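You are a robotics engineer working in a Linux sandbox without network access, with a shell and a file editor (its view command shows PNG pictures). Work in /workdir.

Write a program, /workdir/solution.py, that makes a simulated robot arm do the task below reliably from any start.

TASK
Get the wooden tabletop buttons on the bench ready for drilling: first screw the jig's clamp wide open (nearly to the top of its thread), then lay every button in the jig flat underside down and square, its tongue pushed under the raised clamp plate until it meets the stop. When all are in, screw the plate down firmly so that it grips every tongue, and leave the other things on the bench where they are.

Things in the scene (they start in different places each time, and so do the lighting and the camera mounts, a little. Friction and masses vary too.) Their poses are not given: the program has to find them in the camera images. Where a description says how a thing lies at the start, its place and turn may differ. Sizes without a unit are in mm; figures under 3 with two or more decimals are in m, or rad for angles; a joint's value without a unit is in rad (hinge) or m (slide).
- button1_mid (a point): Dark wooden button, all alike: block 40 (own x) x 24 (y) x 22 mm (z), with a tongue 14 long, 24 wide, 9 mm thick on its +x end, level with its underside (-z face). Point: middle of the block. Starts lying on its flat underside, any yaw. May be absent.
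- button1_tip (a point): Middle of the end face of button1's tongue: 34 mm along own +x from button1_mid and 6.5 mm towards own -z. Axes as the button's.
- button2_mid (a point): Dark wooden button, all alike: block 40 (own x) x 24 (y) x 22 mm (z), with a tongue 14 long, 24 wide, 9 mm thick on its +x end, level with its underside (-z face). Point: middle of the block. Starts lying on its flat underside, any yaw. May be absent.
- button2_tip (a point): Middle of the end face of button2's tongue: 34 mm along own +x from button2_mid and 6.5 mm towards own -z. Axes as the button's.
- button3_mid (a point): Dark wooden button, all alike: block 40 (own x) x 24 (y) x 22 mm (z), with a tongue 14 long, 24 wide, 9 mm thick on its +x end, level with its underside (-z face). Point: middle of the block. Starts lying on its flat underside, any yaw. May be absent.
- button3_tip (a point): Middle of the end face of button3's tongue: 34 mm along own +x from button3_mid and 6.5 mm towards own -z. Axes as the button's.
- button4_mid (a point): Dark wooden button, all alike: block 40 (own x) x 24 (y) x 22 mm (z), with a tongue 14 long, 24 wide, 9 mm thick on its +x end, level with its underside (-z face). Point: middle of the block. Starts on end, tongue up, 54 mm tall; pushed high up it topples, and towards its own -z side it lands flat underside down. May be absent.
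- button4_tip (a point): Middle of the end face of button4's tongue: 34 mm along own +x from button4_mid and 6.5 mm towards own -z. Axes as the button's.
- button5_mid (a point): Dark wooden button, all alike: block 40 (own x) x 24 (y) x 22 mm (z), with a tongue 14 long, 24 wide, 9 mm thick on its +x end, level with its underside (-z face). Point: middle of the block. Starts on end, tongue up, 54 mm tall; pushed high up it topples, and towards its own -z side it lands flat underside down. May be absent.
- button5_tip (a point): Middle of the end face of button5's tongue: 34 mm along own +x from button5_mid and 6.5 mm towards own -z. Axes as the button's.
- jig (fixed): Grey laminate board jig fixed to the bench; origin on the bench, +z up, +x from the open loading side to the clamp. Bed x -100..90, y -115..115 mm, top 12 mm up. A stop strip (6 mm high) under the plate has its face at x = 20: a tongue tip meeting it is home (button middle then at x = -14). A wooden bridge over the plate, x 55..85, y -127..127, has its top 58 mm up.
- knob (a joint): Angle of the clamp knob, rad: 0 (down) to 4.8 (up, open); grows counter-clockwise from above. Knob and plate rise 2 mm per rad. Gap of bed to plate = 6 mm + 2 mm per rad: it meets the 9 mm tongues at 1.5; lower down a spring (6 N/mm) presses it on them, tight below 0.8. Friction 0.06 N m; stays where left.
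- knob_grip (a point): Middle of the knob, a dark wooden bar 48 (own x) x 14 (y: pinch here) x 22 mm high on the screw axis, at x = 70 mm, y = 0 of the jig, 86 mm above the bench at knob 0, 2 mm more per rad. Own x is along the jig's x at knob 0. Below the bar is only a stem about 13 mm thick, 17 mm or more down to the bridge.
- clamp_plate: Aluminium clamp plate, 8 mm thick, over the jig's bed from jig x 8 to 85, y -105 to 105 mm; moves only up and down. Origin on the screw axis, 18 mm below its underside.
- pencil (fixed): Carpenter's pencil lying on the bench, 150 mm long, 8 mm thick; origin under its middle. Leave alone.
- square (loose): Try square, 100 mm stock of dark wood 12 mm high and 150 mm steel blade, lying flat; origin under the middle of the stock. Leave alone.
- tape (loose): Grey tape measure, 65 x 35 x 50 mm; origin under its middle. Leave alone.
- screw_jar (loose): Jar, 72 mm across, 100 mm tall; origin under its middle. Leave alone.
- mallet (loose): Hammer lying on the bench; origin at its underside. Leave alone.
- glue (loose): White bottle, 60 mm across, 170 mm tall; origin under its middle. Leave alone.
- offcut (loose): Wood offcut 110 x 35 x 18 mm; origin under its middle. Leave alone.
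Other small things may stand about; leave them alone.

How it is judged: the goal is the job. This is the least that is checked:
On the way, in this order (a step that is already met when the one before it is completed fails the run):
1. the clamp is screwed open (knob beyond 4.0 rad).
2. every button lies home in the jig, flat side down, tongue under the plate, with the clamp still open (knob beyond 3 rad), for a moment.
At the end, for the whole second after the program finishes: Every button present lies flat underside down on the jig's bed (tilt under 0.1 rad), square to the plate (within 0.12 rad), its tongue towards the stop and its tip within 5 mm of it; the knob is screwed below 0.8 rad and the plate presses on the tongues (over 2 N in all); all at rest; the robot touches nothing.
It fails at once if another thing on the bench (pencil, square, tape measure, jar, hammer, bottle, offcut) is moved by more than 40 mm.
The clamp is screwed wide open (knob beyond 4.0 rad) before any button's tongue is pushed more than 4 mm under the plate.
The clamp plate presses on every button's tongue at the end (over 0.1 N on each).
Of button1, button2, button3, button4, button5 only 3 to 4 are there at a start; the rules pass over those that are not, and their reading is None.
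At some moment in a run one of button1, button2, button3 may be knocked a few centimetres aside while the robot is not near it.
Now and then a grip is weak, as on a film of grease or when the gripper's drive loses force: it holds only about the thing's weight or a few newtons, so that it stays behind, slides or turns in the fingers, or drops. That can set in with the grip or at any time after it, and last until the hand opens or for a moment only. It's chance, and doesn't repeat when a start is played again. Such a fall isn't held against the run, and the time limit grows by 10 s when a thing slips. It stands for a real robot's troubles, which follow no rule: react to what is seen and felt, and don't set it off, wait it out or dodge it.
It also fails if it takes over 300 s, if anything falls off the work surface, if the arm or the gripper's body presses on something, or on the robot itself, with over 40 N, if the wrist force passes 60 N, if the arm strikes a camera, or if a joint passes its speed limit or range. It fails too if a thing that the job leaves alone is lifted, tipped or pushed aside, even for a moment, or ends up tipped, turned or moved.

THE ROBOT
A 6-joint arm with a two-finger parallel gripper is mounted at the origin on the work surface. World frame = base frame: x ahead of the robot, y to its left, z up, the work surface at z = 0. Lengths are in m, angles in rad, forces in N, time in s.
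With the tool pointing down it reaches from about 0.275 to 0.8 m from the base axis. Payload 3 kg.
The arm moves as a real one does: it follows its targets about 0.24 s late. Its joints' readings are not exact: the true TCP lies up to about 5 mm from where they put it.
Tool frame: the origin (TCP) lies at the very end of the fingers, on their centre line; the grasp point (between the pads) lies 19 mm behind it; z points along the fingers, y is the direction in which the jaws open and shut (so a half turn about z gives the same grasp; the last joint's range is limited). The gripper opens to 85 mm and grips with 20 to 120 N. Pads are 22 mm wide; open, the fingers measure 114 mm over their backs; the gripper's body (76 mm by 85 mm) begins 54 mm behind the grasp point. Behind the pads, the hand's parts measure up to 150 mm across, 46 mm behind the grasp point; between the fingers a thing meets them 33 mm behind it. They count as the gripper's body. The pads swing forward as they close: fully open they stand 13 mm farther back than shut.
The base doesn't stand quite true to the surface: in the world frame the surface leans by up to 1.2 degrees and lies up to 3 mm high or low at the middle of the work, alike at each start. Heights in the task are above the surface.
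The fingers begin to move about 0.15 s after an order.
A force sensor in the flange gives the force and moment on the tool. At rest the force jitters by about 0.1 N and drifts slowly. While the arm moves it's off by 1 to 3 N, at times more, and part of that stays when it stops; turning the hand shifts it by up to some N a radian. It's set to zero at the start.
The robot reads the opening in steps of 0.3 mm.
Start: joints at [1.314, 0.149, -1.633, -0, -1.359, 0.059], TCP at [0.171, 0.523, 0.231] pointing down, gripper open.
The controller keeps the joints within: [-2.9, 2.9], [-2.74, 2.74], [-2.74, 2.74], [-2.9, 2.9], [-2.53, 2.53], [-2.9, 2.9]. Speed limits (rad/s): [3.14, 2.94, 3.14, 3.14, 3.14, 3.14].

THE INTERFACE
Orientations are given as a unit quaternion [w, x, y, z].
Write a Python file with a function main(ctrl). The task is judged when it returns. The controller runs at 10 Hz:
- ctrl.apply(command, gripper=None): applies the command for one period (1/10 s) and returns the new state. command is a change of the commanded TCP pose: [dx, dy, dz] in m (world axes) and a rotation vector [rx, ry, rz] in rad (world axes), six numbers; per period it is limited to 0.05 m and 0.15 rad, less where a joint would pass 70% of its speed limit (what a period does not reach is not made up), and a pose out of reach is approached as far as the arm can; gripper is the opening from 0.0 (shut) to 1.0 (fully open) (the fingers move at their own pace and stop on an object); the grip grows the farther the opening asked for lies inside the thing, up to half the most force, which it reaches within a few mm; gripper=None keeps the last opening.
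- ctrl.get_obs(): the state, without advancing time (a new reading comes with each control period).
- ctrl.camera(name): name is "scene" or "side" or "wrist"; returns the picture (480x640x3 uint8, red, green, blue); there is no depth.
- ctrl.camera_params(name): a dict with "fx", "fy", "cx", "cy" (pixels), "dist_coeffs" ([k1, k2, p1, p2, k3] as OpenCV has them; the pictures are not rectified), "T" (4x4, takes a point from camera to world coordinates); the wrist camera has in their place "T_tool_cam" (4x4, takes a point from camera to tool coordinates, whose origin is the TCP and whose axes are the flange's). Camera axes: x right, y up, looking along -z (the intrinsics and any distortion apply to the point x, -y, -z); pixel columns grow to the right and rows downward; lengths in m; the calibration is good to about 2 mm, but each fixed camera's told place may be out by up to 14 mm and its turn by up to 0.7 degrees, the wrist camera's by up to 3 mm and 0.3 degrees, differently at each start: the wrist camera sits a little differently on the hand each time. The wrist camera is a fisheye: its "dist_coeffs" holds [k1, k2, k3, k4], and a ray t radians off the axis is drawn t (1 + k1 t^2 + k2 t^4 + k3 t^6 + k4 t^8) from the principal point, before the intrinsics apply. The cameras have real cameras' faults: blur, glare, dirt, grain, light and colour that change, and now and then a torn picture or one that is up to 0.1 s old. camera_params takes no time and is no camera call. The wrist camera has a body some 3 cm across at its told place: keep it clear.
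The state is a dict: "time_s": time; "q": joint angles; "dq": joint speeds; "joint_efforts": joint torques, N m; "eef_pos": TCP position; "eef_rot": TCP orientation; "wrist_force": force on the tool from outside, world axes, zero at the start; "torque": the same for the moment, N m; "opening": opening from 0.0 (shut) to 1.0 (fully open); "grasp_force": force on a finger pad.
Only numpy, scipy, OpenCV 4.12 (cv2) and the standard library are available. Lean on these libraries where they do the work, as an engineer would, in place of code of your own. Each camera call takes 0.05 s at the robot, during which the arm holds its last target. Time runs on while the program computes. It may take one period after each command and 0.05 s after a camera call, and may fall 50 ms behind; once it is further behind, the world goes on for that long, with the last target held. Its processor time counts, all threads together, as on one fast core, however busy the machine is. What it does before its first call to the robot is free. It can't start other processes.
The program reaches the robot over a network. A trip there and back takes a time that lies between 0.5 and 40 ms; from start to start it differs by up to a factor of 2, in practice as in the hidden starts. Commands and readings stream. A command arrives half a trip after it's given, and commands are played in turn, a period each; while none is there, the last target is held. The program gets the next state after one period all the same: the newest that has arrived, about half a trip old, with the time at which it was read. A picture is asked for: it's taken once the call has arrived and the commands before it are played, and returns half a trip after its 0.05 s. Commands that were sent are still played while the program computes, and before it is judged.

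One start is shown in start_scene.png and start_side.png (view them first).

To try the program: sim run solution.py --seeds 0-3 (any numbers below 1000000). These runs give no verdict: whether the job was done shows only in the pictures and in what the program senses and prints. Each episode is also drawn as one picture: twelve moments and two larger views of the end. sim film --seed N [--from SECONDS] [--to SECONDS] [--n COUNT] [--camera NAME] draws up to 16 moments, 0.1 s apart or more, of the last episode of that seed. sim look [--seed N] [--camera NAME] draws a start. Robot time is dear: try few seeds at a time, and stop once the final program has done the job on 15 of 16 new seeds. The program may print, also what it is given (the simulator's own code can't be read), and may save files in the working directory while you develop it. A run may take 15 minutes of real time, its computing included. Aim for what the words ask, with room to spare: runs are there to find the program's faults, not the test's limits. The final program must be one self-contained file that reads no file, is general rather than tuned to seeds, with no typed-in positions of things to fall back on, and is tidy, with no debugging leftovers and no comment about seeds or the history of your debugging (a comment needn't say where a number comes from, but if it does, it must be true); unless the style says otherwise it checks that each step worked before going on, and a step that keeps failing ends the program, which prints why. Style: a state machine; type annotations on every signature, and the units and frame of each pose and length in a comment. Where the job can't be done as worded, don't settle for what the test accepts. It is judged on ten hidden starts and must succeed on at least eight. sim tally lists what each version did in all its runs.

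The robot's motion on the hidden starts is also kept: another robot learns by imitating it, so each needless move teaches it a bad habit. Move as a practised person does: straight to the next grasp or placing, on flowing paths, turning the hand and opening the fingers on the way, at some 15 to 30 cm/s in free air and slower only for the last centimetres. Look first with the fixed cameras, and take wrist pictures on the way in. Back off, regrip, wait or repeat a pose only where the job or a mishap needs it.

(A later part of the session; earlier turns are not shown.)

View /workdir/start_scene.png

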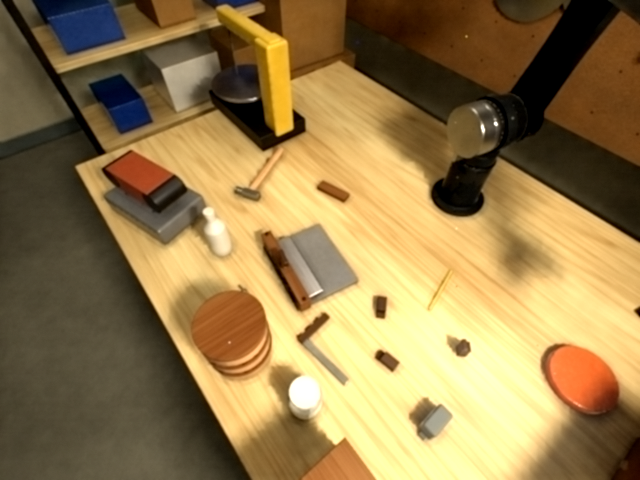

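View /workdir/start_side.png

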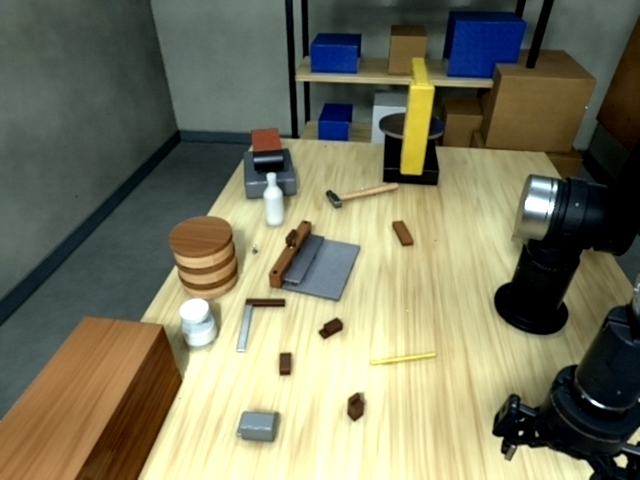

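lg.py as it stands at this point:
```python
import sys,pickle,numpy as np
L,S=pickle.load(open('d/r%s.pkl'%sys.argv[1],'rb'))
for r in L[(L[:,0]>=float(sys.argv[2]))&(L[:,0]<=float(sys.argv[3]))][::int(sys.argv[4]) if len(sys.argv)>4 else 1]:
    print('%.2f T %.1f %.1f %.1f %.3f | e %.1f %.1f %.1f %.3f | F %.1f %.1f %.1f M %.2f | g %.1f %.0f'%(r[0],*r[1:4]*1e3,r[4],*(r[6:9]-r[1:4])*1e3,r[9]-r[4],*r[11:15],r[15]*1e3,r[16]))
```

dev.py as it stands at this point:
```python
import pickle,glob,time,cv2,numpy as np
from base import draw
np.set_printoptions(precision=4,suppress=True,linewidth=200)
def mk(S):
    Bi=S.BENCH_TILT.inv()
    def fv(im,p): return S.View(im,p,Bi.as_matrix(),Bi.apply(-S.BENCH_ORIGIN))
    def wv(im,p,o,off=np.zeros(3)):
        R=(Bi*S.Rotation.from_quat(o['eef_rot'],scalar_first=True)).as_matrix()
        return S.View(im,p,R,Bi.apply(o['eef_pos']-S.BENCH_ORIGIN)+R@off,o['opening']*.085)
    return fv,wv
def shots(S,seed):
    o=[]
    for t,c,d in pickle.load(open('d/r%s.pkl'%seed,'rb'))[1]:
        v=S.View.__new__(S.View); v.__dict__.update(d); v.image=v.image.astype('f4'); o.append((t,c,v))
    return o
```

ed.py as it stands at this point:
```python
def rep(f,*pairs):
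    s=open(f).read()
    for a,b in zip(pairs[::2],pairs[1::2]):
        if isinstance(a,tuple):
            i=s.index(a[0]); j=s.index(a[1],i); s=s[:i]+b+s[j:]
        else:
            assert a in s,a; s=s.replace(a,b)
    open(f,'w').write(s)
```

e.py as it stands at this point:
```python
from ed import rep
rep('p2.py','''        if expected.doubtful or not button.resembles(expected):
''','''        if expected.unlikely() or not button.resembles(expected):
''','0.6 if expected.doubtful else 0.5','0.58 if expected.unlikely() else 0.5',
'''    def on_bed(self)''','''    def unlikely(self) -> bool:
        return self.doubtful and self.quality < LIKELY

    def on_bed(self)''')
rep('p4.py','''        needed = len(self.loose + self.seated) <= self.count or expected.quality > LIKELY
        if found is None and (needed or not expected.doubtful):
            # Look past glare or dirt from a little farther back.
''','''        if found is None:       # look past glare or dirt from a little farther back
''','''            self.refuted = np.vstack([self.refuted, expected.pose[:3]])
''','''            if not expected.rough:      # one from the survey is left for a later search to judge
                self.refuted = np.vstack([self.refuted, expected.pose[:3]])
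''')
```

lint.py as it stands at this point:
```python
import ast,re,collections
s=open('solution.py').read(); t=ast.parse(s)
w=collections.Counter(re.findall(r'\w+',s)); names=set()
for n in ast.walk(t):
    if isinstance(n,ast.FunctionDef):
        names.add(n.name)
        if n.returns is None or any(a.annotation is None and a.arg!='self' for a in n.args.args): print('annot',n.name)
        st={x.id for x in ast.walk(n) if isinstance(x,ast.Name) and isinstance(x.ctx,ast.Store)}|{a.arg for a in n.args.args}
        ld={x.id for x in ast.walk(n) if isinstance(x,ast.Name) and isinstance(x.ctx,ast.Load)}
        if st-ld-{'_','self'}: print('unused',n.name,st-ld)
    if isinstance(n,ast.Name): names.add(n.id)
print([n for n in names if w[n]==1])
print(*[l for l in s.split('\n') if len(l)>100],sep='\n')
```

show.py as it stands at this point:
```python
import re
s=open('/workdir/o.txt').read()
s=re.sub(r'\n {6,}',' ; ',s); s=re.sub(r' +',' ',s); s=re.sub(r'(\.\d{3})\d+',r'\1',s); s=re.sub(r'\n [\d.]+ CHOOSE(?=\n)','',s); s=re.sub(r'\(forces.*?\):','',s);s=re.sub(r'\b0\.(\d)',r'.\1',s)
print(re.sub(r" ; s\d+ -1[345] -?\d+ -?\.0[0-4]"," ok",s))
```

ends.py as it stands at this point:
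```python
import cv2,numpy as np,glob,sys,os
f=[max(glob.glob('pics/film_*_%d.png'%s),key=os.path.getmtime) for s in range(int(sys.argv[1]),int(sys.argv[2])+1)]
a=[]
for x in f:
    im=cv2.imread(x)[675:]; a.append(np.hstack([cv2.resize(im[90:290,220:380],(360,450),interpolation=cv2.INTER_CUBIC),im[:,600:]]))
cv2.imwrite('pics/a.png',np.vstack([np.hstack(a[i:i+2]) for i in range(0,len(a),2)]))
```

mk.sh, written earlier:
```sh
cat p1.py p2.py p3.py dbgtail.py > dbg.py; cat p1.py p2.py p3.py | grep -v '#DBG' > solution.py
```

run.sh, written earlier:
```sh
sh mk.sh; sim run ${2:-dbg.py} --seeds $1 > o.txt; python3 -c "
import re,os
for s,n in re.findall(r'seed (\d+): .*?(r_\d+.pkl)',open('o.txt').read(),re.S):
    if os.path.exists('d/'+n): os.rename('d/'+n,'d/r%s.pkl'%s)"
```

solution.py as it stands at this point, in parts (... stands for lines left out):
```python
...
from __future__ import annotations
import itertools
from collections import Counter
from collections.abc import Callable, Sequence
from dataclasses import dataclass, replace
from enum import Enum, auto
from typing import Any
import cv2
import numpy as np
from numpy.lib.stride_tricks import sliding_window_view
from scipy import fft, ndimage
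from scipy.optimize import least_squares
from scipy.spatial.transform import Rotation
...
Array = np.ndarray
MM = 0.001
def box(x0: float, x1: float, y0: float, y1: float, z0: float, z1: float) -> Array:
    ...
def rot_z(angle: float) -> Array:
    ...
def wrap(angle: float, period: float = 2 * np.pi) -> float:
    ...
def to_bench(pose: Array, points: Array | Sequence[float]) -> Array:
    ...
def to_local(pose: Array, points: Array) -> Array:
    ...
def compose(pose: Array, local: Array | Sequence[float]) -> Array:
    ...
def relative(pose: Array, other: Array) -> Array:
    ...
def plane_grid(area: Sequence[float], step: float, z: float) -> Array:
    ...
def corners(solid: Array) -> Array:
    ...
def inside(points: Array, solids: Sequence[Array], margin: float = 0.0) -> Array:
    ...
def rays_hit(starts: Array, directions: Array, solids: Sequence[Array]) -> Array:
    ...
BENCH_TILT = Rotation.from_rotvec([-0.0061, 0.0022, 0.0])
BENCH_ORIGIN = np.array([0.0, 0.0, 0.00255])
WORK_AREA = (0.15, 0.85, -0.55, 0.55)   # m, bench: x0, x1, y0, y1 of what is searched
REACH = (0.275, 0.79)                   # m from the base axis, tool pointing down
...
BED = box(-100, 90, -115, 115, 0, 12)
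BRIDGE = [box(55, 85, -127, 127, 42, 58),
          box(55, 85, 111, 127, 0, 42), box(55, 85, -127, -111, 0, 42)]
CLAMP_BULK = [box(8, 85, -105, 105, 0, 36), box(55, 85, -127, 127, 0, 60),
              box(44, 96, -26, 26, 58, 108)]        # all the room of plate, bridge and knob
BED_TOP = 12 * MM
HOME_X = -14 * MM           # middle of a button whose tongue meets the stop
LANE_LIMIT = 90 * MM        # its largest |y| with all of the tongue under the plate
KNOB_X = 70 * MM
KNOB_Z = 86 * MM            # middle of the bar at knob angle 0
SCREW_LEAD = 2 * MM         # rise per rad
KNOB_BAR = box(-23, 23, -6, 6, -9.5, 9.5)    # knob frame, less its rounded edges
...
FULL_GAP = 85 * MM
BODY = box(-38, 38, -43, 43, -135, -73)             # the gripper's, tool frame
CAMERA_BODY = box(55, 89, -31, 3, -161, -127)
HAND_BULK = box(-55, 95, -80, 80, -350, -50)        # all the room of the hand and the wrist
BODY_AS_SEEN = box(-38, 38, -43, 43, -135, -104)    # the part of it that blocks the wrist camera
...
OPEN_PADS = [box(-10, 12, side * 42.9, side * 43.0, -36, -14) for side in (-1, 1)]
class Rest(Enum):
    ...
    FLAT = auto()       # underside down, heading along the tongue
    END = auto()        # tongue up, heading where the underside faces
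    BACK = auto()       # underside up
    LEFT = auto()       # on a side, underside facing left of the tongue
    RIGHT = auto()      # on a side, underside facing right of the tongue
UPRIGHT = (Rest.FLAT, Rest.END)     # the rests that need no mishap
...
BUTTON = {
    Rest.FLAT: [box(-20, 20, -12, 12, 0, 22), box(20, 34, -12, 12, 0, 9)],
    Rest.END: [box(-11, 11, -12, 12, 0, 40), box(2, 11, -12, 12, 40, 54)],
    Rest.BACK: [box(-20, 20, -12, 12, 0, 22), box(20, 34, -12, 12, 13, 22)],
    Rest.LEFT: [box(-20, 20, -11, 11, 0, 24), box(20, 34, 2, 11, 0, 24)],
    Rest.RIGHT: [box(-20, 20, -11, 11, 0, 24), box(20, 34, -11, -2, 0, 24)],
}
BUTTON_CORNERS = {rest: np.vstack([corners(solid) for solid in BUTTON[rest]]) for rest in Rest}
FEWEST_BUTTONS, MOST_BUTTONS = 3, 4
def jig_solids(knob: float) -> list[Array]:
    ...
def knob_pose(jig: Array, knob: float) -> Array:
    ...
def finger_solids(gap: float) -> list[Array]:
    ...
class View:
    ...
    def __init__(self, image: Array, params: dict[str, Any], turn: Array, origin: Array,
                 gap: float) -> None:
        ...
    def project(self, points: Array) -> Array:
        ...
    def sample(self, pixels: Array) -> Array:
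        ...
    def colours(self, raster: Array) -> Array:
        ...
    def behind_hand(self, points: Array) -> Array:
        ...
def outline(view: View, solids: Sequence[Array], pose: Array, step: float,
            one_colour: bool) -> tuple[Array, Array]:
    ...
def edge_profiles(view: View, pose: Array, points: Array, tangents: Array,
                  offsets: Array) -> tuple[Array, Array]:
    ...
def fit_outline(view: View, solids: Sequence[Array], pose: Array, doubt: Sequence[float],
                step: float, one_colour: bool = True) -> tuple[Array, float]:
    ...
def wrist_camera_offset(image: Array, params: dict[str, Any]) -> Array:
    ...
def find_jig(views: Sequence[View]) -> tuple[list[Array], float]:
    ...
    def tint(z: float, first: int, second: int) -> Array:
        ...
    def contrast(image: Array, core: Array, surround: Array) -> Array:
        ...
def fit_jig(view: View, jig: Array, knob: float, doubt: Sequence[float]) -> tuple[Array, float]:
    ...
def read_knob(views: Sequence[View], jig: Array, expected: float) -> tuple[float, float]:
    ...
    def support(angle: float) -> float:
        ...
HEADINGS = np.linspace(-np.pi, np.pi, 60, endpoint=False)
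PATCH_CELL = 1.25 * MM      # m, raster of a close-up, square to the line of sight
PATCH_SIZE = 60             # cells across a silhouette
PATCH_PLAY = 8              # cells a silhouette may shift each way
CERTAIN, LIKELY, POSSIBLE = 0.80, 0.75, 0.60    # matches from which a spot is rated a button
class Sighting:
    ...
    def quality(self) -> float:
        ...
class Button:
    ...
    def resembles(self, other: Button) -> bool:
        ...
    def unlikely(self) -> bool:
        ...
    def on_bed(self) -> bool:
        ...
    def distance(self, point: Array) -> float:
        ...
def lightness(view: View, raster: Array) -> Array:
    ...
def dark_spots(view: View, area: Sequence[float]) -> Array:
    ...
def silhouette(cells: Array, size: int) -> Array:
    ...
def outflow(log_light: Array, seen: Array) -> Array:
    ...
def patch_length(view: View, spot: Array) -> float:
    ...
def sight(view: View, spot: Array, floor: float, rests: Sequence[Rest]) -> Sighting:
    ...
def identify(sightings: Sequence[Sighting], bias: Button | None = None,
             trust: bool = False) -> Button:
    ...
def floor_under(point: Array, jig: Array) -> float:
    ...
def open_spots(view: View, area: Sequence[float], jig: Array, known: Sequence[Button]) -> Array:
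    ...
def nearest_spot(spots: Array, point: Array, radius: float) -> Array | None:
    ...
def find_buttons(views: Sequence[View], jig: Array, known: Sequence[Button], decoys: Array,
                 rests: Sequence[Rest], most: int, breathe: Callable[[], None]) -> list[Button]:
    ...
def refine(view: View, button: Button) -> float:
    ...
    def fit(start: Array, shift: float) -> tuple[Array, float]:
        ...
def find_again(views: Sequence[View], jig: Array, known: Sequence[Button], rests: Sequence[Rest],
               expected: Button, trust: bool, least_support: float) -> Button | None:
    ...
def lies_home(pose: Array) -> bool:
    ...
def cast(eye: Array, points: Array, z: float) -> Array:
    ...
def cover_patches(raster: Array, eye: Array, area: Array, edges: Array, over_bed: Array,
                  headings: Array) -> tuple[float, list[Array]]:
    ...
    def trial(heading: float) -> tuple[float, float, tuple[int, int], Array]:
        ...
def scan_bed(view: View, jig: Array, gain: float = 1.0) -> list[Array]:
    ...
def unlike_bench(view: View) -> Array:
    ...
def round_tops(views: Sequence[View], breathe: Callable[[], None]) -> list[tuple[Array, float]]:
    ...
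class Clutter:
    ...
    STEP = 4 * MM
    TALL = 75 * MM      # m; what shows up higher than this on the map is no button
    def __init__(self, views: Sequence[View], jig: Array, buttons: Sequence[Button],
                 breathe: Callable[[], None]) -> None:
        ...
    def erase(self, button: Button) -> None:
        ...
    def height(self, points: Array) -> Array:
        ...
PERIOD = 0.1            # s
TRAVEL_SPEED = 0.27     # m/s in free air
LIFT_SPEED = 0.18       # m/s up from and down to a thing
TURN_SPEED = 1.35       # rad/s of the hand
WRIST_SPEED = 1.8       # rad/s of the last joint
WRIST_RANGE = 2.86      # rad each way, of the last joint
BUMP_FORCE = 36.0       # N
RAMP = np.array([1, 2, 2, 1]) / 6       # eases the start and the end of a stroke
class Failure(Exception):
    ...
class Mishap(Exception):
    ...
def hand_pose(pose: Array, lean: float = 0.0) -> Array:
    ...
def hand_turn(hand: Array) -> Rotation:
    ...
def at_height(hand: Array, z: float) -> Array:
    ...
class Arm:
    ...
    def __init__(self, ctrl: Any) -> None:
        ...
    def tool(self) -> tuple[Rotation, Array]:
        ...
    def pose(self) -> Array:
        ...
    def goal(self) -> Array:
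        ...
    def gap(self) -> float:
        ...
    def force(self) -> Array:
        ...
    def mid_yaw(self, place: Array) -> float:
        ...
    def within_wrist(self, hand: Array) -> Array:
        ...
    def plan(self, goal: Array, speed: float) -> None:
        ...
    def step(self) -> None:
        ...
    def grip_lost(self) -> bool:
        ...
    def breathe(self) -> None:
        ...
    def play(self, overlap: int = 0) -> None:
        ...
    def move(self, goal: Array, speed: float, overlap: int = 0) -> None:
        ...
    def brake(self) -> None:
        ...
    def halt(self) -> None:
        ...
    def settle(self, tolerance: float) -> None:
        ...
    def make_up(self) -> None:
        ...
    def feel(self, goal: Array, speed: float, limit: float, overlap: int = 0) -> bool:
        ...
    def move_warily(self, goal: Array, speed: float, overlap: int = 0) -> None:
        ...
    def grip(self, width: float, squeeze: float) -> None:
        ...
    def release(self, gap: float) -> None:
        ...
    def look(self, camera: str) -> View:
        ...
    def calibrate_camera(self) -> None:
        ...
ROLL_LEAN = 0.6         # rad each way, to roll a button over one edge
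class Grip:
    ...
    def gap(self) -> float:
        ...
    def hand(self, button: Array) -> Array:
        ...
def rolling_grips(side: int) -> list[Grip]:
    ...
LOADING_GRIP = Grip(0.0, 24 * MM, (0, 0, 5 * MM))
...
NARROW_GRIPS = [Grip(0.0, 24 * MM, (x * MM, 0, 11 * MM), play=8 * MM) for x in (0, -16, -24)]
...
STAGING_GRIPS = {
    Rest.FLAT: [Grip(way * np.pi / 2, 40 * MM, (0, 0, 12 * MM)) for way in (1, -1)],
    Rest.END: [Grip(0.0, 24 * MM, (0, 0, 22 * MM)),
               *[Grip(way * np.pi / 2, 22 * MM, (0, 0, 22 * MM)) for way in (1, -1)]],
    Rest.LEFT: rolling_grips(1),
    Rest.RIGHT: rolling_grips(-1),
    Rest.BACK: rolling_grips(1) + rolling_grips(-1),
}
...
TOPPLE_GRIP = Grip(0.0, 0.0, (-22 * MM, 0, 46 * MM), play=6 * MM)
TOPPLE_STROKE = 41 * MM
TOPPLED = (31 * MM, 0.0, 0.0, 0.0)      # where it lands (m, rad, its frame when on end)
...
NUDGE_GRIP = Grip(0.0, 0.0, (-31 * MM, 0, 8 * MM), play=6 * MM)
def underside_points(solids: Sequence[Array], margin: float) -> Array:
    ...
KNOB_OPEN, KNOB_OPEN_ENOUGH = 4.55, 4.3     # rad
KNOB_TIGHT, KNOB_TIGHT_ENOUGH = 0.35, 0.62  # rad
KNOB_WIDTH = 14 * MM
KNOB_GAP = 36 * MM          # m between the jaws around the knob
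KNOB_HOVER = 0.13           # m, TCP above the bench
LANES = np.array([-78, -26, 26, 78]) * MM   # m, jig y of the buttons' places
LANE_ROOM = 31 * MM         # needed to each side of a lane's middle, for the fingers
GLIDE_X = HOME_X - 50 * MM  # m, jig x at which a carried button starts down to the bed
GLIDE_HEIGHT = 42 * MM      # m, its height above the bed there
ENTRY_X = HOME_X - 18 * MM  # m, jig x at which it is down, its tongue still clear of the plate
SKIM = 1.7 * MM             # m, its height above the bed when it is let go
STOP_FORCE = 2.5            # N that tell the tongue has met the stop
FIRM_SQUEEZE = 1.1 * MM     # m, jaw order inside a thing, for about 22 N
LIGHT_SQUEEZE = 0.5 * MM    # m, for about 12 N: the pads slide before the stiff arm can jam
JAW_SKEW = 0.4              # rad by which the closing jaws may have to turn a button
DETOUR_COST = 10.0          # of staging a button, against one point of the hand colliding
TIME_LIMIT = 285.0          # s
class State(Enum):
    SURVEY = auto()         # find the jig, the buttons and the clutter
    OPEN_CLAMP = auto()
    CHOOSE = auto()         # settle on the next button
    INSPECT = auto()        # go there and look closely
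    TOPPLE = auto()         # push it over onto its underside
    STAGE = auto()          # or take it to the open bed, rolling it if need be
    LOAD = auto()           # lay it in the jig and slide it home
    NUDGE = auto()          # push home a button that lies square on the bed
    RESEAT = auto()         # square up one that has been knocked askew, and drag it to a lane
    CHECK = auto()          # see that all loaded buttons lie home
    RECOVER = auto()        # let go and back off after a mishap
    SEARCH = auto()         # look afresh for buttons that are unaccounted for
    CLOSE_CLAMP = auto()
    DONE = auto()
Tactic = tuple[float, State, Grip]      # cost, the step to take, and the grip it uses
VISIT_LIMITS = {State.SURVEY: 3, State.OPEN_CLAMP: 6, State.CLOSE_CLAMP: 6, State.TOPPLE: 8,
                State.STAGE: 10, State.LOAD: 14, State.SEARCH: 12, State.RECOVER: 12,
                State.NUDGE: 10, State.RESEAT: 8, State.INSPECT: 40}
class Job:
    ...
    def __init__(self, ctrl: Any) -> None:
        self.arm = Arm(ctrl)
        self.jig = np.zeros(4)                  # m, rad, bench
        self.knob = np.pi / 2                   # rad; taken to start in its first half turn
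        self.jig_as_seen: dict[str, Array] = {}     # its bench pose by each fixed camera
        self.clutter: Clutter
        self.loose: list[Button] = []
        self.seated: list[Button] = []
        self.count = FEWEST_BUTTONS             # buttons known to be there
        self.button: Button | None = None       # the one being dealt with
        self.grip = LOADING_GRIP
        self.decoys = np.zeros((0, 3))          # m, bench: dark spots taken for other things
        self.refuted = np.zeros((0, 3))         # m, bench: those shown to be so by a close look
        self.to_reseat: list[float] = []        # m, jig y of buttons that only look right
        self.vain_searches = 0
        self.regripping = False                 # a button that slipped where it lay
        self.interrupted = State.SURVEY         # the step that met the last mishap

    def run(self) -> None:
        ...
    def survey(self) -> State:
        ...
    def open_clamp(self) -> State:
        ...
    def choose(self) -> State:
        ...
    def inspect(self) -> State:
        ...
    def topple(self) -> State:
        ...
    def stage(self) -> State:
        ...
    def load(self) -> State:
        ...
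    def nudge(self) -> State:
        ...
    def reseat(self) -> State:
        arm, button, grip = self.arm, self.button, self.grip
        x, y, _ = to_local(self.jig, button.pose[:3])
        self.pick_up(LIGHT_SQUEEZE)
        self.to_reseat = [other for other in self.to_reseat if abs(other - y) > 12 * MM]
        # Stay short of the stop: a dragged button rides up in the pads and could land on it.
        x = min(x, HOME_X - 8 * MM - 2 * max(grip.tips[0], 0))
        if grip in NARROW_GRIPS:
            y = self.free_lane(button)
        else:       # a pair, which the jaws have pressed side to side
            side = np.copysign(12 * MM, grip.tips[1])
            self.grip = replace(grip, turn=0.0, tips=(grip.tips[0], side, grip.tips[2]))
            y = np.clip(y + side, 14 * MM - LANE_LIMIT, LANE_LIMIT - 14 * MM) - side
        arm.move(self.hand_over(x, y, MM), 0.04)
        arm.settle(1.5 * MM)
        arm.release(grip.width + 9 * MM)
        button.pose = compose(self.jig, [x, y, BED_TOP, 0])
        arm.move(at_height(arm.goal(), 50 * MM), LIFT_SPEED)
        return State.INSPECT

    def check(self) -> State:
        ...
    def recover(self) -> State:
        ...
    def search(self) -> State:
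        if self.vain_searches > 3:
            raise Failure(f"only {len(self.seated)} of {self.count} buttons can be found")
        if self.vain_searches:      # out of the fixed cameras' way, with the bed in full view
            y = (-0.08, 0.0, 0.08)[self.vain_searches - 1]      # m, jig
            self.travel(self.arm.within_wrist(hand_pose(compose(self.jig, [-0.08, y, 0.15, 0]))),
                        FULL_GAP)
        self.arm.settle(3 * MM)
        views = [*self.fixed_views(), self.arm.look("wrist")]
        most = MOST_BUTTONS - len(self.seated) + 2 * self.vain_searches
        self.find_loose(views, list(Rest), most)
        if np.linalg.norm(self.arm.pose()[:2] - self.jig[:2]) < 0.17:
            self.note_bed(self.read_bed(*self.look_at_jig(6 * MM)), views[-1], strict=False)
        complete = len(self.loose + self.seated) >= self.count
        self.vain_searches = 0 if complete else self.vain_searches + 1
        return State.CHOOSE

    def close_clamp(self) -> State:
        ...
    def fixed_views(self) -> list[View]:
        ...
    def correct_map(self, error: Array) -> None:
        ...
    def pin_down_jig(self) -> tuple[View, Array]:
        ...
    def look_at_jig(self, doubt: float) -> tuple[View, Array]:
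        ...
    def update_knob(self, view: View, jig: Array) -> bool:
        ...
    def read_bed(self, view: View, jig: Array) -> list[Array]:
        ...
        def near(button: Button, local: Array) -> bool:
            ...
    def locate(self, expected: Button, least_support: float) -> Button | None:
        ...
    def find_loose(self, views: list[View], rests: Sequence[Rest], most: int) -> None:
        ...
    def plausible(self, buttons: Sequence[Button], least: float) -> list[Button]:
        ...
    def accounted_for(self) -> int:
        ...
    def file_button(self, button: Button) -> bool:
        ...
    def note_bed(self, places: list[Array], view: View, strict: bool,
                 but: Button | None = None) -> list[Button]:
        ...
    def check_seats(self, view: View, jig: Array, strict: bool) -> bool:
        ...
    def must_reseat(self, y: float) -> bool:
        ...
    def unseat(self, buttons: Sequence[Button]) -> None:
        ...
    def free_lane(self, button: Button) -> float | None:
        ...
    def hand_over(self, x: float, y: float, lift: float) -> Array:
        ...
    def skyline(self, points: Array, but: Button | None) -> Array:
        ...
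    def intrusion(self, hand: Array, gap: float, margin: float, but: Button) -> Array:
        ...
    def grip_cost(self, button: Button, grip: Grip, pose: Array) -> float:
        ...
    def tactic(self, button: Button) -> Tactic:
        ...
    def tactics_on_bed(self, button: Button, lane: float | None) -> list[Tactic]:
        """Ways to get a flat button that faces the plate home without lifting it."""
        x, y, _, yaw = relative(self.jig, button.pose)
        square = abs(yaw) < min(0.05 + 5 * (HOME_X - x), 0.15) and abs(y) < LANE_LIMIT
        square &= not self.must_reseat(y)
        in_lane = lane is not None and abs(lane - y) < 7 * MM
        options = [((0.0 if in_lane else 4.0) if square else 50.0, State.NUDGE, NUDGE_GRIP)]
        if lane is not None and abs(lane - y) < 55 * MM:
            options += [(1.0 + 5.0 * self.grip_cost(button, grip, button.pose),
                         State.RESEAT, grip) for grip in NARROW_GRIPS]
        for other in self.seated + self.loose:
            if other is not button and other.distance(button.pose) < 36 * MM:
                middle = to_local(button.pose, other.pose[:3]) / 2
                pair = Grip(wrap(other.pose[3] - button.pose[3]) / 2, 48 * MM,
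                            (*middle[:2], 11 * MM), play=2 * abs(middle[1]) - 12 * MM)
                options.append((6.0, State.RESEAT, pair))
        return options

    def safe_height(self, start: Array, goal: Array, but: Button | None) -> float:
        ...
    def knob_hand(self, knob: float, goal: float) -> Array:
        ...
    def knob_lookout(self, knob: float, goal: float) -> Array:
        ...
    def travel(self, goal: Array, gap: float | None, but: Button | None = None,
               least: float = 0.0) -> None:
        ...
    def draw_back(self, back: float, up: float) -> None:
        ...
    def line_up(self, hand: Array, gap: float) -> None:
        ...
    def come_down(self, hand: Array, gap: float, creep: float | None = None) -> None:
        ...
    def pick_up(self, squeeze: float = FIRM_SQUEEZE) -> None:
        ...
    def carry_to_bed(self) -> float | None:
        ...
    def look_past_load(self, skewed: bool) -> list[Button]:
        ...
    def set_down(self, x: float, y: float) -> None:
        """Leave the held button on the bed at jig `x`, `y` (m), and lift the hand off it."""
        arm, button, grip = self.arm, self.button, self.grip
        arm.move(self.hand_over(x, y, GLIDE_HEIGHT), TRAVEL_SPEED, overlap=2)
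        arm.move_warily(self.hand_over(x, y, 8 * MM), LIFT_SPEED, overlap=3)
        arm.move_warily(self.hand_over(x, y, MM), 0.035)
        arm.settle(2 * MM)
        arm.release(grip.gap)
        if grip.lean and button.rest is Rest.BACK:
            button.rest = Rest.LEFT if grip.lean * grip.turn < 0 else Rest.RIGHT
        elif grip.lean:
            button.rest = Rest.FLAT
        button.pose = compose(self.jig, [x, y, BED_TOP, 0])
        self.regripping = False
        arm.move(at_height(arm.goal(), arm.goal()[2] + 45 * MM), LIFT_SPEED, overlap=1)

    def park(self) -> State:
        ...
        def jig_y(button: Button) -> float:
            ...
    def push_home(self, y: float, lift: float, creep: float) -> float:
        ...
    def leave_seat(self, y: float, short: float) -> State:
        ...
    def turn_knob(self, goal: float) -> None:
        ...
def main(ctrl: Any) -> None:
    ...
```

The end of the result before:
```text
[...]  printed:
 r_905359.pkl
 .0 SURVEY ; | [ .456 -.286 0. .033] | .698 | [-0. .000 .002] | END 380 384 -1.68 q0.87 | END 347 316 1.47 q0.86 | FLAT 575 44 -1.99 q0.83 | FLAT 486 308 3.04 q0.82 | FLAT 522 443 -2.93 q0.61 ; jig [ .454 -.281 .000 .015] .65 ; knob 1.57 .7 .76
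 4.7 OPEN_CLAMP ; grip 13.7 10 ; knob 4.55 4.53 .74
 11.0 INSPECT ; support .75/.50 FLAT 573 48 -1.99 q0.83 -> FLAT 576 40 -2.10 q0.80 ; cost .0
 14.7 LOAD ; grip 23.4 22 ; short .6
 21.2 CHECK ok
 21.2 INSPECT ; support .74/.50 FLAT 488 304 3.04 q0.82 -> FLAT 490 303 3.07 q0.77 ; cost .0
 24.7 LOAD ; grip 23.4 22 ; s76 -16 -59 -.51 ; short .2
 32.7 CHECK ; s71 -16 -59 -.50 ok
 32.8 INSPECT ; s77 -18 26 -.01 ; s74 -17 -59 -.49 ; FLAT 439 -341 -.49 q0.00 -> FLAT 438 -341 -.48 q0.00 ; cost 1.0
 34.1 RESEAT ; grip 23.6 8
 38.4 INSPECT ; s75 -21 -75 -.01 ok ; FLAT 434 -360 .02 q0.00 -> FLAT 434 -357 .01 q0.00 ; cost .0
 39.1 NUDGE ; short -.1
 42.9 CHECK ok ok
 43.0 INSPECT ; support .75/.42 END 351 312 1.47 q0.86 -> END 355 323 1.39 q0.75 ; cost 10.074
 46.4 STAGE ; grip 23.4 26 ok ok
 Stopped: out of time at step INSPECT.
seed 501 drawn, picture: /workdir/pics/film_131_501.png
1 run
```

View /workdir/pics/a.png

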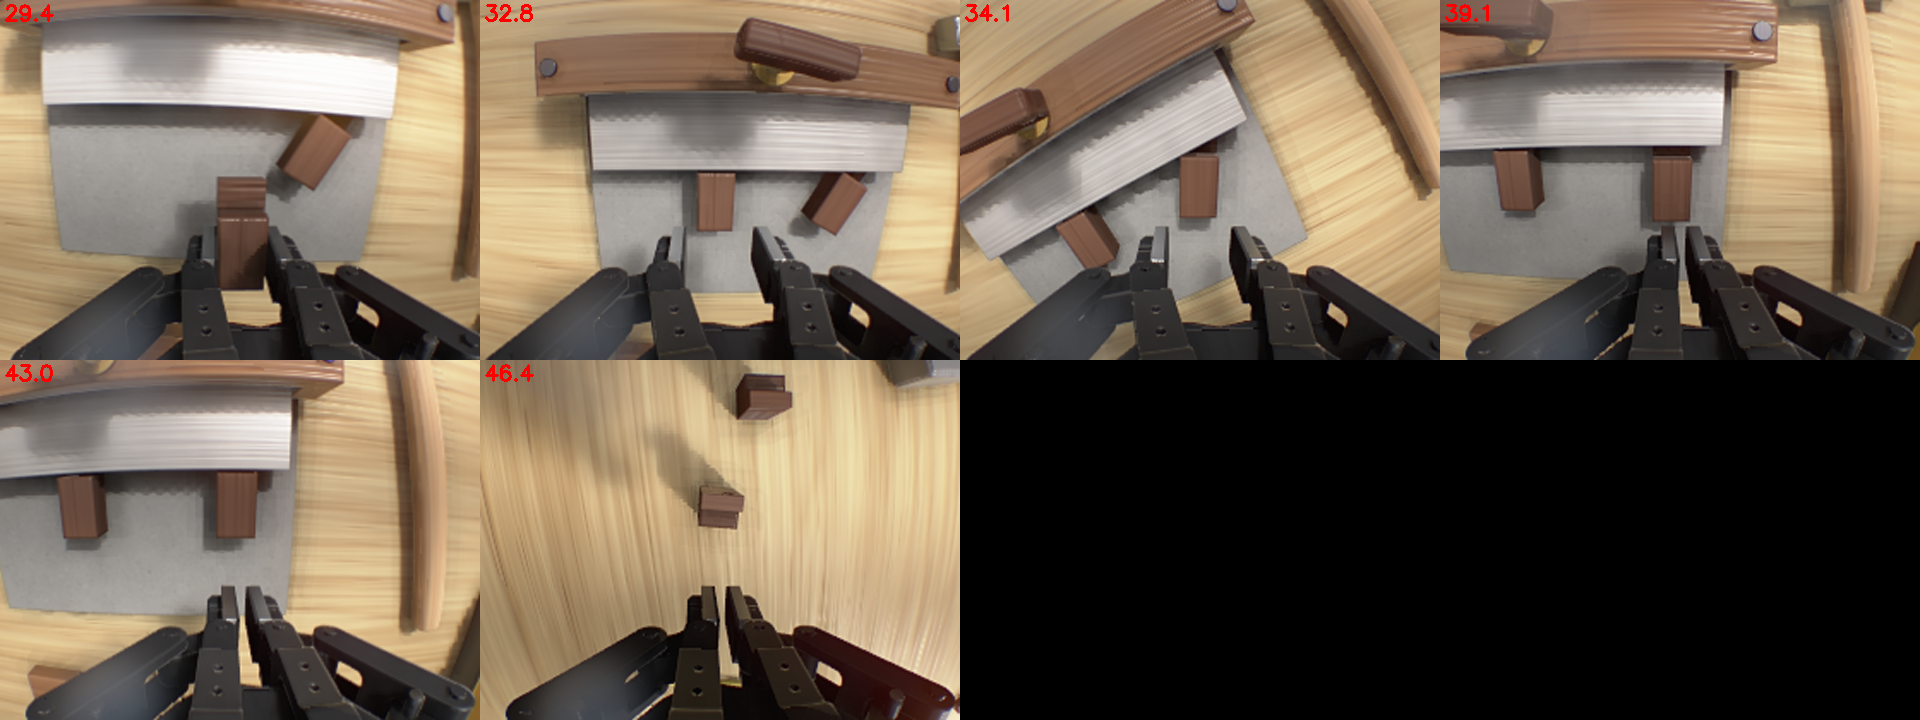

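```bash
cd /workdir && ls pics/*_501.png; cp $(ls pics/film_*_501.png | head -1) pics/b.png; python3 lg.py 501 36 39.1 1; cat > t25.py <<'E'
from dev import *
import solution as S
from solution import *
j=np.array([.454,-.281,0,.015]);rng=np.random.default_rng(0)
v=[v for t,c,v in shots(S,501) if 39<t<40][0]; im=v.image.copy()
for i in range(12):
    v.image=(im+rng.normal(0,1,im.shape)).clip(0).astype('f4'); jig,_=fit_jig(v,j+rng.normal(0,.0005,4),4.5,[.004,.004,.004,.01])
    print([(p[[0,1,3]]*[1e3,1e3,1]).round(2) for p in scan_bed(v,jig)])
E
python3 t25.py
```

View /workdir/pics/b.png

```text
pics/film_130_501.png
pics/film_131_501.png
36.03 T 424.0 -333.5 22.7 -0.478 | e 0.1 0.3 1.0 -0.000 | F -0.9 3.4 0.3 M 0.05 | g 27.4 0
36.13 T 424.0 -333.5 22.7 -0.478 | e 0.1 0.3 0.9 -0.000 | F -2.4 4.3 5.9 M 0.04 | g 23.6 8
36.23 T 424.0 -333.5 22.7 -0.478 | e 0.1 0.2 0.9 -0.000 | F -2.4 4.2 5.8 M 0.03 | g 23.6 8
36.33 T 423.8 -334.1 22.7 -0.466 | e 0.3 0.9 0.9 -0.012 | F -2.5 4.2 6.0 M 0.02 | g 23.6 8
36.43 T 423.4 -336.0 22.8 -0.431 | e 0.7 2.8 0.8 -0.042 | F -2.0 2.7 5.4 M 0.03 | g 23.6 8
36.53 T 422.6 -339.2 22.9 -0.372 | e 1.1 5.5 0.6 -0.086 | F 1.3 8.1 12.0 M 0.04 | g 23.6 8
36.63 T 421.7 -343.0 23.1 -0.302 | e 1.0 8.4 -0.3 -0.124 | F 2.1 7.7 10.7 M 0.05 | g 23.6 8
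36.73 T 420.8 -346.8 23.2 -0.231 | e 0.1 10.8 -1.6 -0.145 | F 3.2 8.4 12.9 M 0.06 | g 23.6 8
36.83 T 419.8 -350.6 23.4 -0.161 | e -0.0 11.7 -2.2 -0.156 | F 0.2 11.2 14.0 M 0.09 | g 23.6 8
36.93 T 418.9 -354.4 23.5 -0.090 | e 0.2 11.8 -2.4 -0.161 | F -0.9 10.8 12.7 M 0.08 | g 23.6 8
37.03 T 418.1 -357.6 23.6 -0.031 | e 0.3 11.0 -2.5 -0.152 | F -0.7 9.2 9.9 M 0.07 | g 23.6 8
37.13 T 417.7 -359.5 23.7 0.004 | e 0.1 9.0 -2.6 -0.122 | F -0.9 8.3 7.6 M 0.07 | g 23.6 8
37.23 T 417.5 -360.1 23.7 0.016 | e -0.3 6.3 -2.6 -0.079 | F 0.4 7.3 7.1 M 0.04 | g 23.6 8
37.33 T 417.5 -360.1 23.7 0.016 | e -0.9 4.1 -2.6 -0.041 | F 0.3 6.4 6.6 M 0.05 | g 23.6 8
37.43 T 417.5 -360.1 23.7 0.016 | e -1.3 2.8 -2.6 -0.019 | F 0.4 6.2 6.0 M 0.03 | g 23.6 8
37.53 T 417.5 -360.1 23.7 0.016 | e -1.4 2.2 -2.6 -0.008 | F 0.5 5.8 5.5 M 0.03 | g 23.6 8
37.63 T 417.5 -360.1 23.7 0.016 | e -1.6 2.0 -2.6 -0.003 | F 0.3 6.0 5.7 M 0.04 | g 23.6 8
37.73 T 417.5 -360.1 23.7 0.016 | e -1.6 1.9 -2.6 -0.000 | F 0.6 6.0 5.2 M 0.03 | g 23.6 8
37.83 T 417.5 -360.1 23.7 0.016 | e -1.5 1.9 -2.6 0.001 | F 0.7 5.7 5.6 M 0.03 | g 23.6 8
37.93 T 417.5 -360.1 23.7 0.016 | e -1.7 1.8 -2.7 0.001 | F -1.0 2.8 0.6 M 0.02 | g 28.4 0
38.03 T 417.5 -360.1 25.9 0.016 | e -2.3 1.8 -4.6 0.000 | F -1.2 2.8 0.5 M 0.02 | g 33.0 0
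38.13 T 417.5 -360.1 32.5 0.016 | e -1.5 1.0 -9.8 0.000 | F -1.8 2.7 0.3 M 0.04 | g 33.0 0
38.23 T 417.5 -360.1 41.2 0.016 | e -1.7 1.2 -17.5 0.000 | F -1.7 2.2 0.1 M 0.03 | g 33.0 0
38.33 T 417.5 -360.1 47.8 0.016 | e -2.3 1.6 -20.3 0.000 | F -1.8 2.4 -0.3 M 0.02 | g 33.0 0
38.43 T 417.5 -360.1 50.0 0.016 | e -1.5 0.9 -14.1 0.000 | F -1.2 3.2 0.8 M 0.02 | g 33.0 0
38.53 T 417.5 -360.1 53.3 0.016 | e -0.4 0.0 -9.7 0.000 | F -1.5 2.8 0.2 M 0.03 | g 33.0 0
38.63 T 417.5 -360.1 60.0 0.016 | e -0.2 -0.2 -11.4 0.000 | F -1.5 2.3 -0.2 M 0.04 | g 28.4 0
38.73 T 417.5 -360.1 66.7 0.016 | e -0.4 -0.1 -13.7 -0.000 | F -1.4 2.3 -0.1 M 0.02 | g 13.5 0
38.83 T 417.5 -360.1 70.0 0.016 | e -0.5 -0.1 -11.4 -0.000 | F -1.0 2.8 0.4 M 0.03 | g 6.1 0
38.93 T 417.5 -360.1 70.0 0.016 | e -0.2 -0.3 -5.7 -0.000 | F -2.2 3.1 1.3 M 0.04 | g 6.1 0
39.03 T 417.5 -360.1 70.0 0.016 | e -0.1 -0.5 -1.9 -0.000 | F -1.0 2.6 0.2 M 0.03 | g 6.1 0
[array([-21.  , -75.  ,  -0.01]), array([-14.  ,  27.  ,  -0.01])]
[array([-21.  , -75.  ,  -0.01]), array([-14.,  26.,  -0.])]
[array([-21.  , -75.  ,  -0.01]), array([-14.,  27.,  -0.])]
[array([-21.  , -75.  ,  -0.01]), array([-14.,  27.,  -0.])]
[array([-21., -75.,  -0.]), array([-15.  ,  27.  ,  -0.01])]
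[array([-21., -75.,  -0.]), array([-14.  ,  26.  ,  -0.01])]
[array([-21.  , -75.  ,  -0.01]), array([-14.,  27.,  -0.])]
[array([-21.  , -75.  ,  -0.01]), array([-14.,  27.,  -0.])]
[array([-21.  , -75.  ,  -0.01]), array([-14.,  27.,  -0.])]
[array([-21.  , -75.  ,  -0.01]), array([-14.,  27.,  -0.])]
[array([-21., -75.,  -0.]), array([-14.,  27.,  -0.])]
[array([-21.  , -75.  ,  -0.01]), array([-14.,  27.,  -0.])]
```

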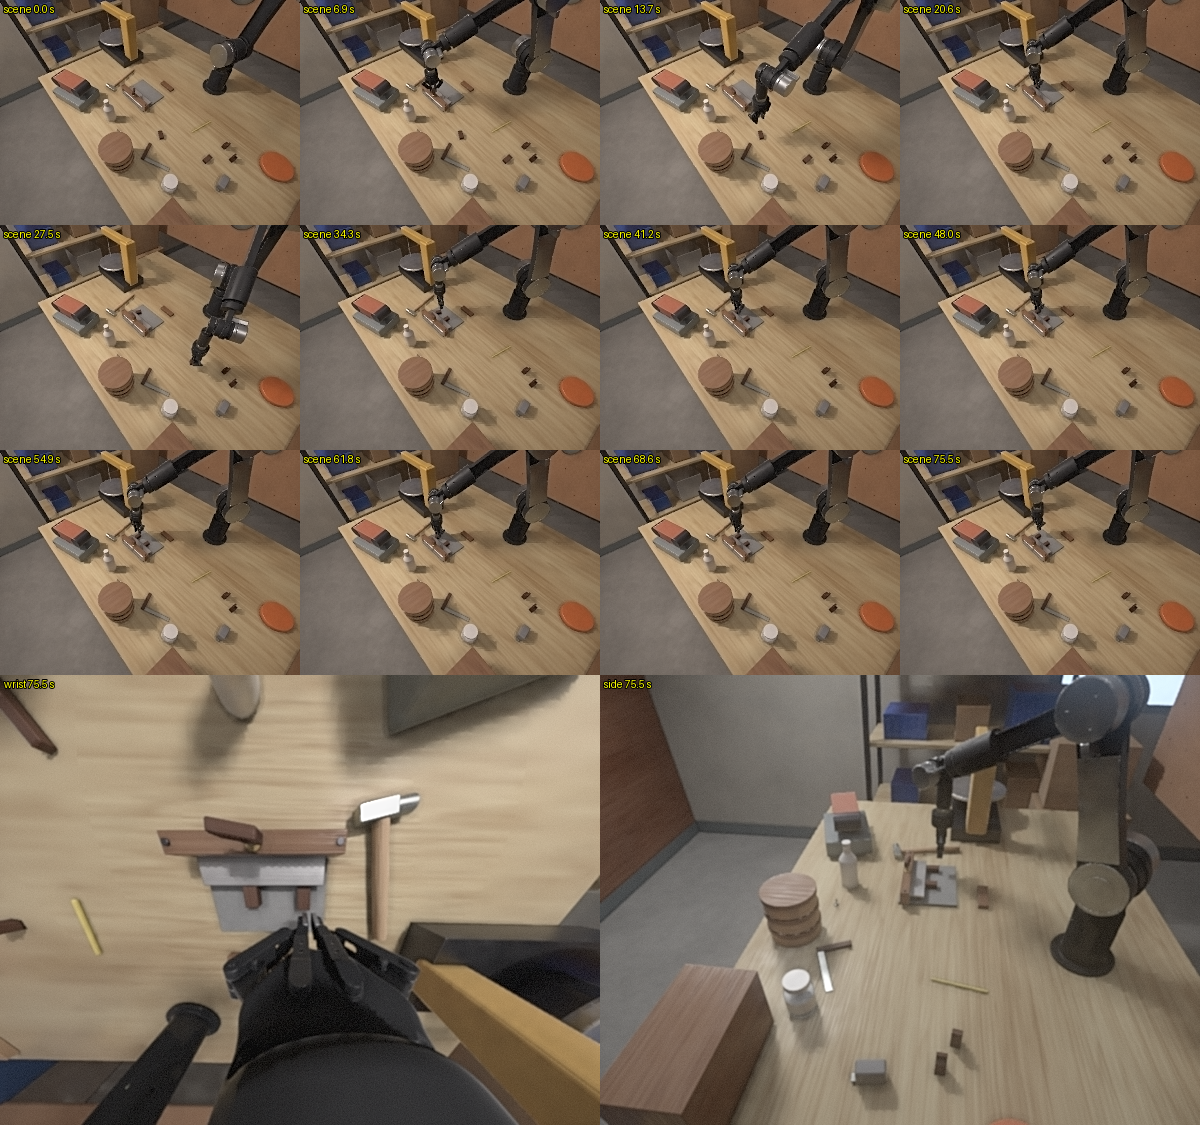

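```bash
cd /workdir && cat > e.py <<'E'
from ed import rep
rep('p4.py','''        arm.move(self.hand_over(x, y, MM), 0.04)
''','''        arm.move(at_height(arm.goal(), arm.goal()[2] + 1.5 * MM), 0.04, overlap=3)
        arm.move(self.hand_over(x, y, 2 * MM), 0.04)
''','''        arm.move(at_height(arm.goal(), 50 * MM), LIFT_SPEED)
''','''        self.reseats += 1
        arm.move(at_height(arm.goal(), 50 * MM), LIFT_SPEED)
''','''        self.vain_searches = 0
        self.regr''','''        self.reseats = 0                        # since a button was last pushed home
        self.vain_searches = 0
        self.regr''','''        self.regripping = False
        self.draw_back''','''        self.regripping, self.reseats = False, 0
        self.draw_back''',
'''        square = abs(yaw) < min(0.05 + 5 * (HOME_X - x), 0.15) and abs(y) < LANE_LIMIT
        square &= not self.must_reseat(y)
        in_lane = lane is not None and abs(lane - y) < 7 * MM
''','''        # The stop squares up a slight skew, and a lane only serves to leave room for the others.
        skew = min(0.05 + 5 * (HOME_X - x) + 0.03 * self.reseats, 0.15)     # rad
        square = abs(yaw) < skew and abs(y) < LANE_LIMIT and not self.must_reseat(y)
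        in_lane = lane is not None and abs(lane - y) < (7 + 5 * self.reseats) * MM
''')
E
python3 e.py; sh mk.sh; python3 lint.py; sh run.sh 501,319; python3 show.py | grep -A2 -E 'RESEAT|Done|Stop|seed'; sim run solution.py --seeds 600-603 | grep -v drawn; python3 ends.py 600 603
```

View /workdir/pics/a.png

```text
unused find_buttons {'match'}
['main', 'open_clamp', 'close_clamp', 'reseat', 'topple', 'recover', 'property', 'nudge', 'getattr', 'stage', 'set', 'choose', 'inspect']

seed 501: ran (84.23 s, 2.72 s of it while the program computed)
 peaks  {'wrist_N': 20.81, 'joint_speed': .55}
 printed:
--
 34.3 RESEAT ; grip 23.6 8
 38.7 INSPECT ; s74 -21 -75 -.01 ok ; FLAT 433 -360 .02 q0.00 -> FLAT 434 -357 .00 q0.00 ; cost .0
 39.3 NUDGE ; short -.2
--
 Done: all buttons lie home and the clamp is tight.
seed 319: ran (76.43 s, 2.22 s of it while the program computed)
 peaks  {'wrist_N': 19.94, 'joint_speed': .43}
 printed:
--
 44.1 RESEAT ; grip 23.6 7
 48.8 INSPECT ok ; s55 -38 -26 -.00 ; s56 -15 -80 .08 ; FLAT 512 -174 -.10 q0.00 -> FLAT 511 -174 -.11 q0.00 ; cost .0
 49.4 NUDGE ; short -.1
--
 Done: all buttons lie home and the clamp is tight.
seed 319 drawn, picture: /workdir/pics/film_133_319.png
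seed 501 drawn, picture: /workdir/pics/film_133_501.png
2 run

seed 600: ran (58.76 s, 2.26 s of it while the program computed)
  peaks (forces smoothed over 0.04 s; joint_speed as a share of its limit): {'wrist_N': 24.13, 'joint_speed': 0.42}
  printed:
    Done: all buttons lie home and the clamp is tight.
seed 601: ran (88.87 s, 2.85 s of it while the program computed)
  peaks (forces smoothed over 0.04 s; joint_speed as a share of its limit): {'wrist_N': 31.24, 'joint_speed': 0.55}
  printed:
    A button has met the plate with its back end; turning it round.
    A button has met the plate with its back end; turning it round.
    Done: all buttons lie home and the clamp is tight.
seed 602: ran (57.08 s, 2.54 s of it while the program computed)
  peaks (forces smoothed over 0.04 s; joint_speed as a share of its limit): {'wrist_N': 28.19, 'joint_speed': 0.42}
  printed:
    Done: all buttons lie home and the clamp is tight.
seed 603: ran (53.54 s, 1.3 s of it while the program computed)
  peaks (forces smoothed over 0.04 s; joint_speed as a share of its limit): {'wrist_N': 22.14, 'joint_speed': 0.42}
  printed:
    Done: all buttons lie home and the clamp is tight.
4 run
```

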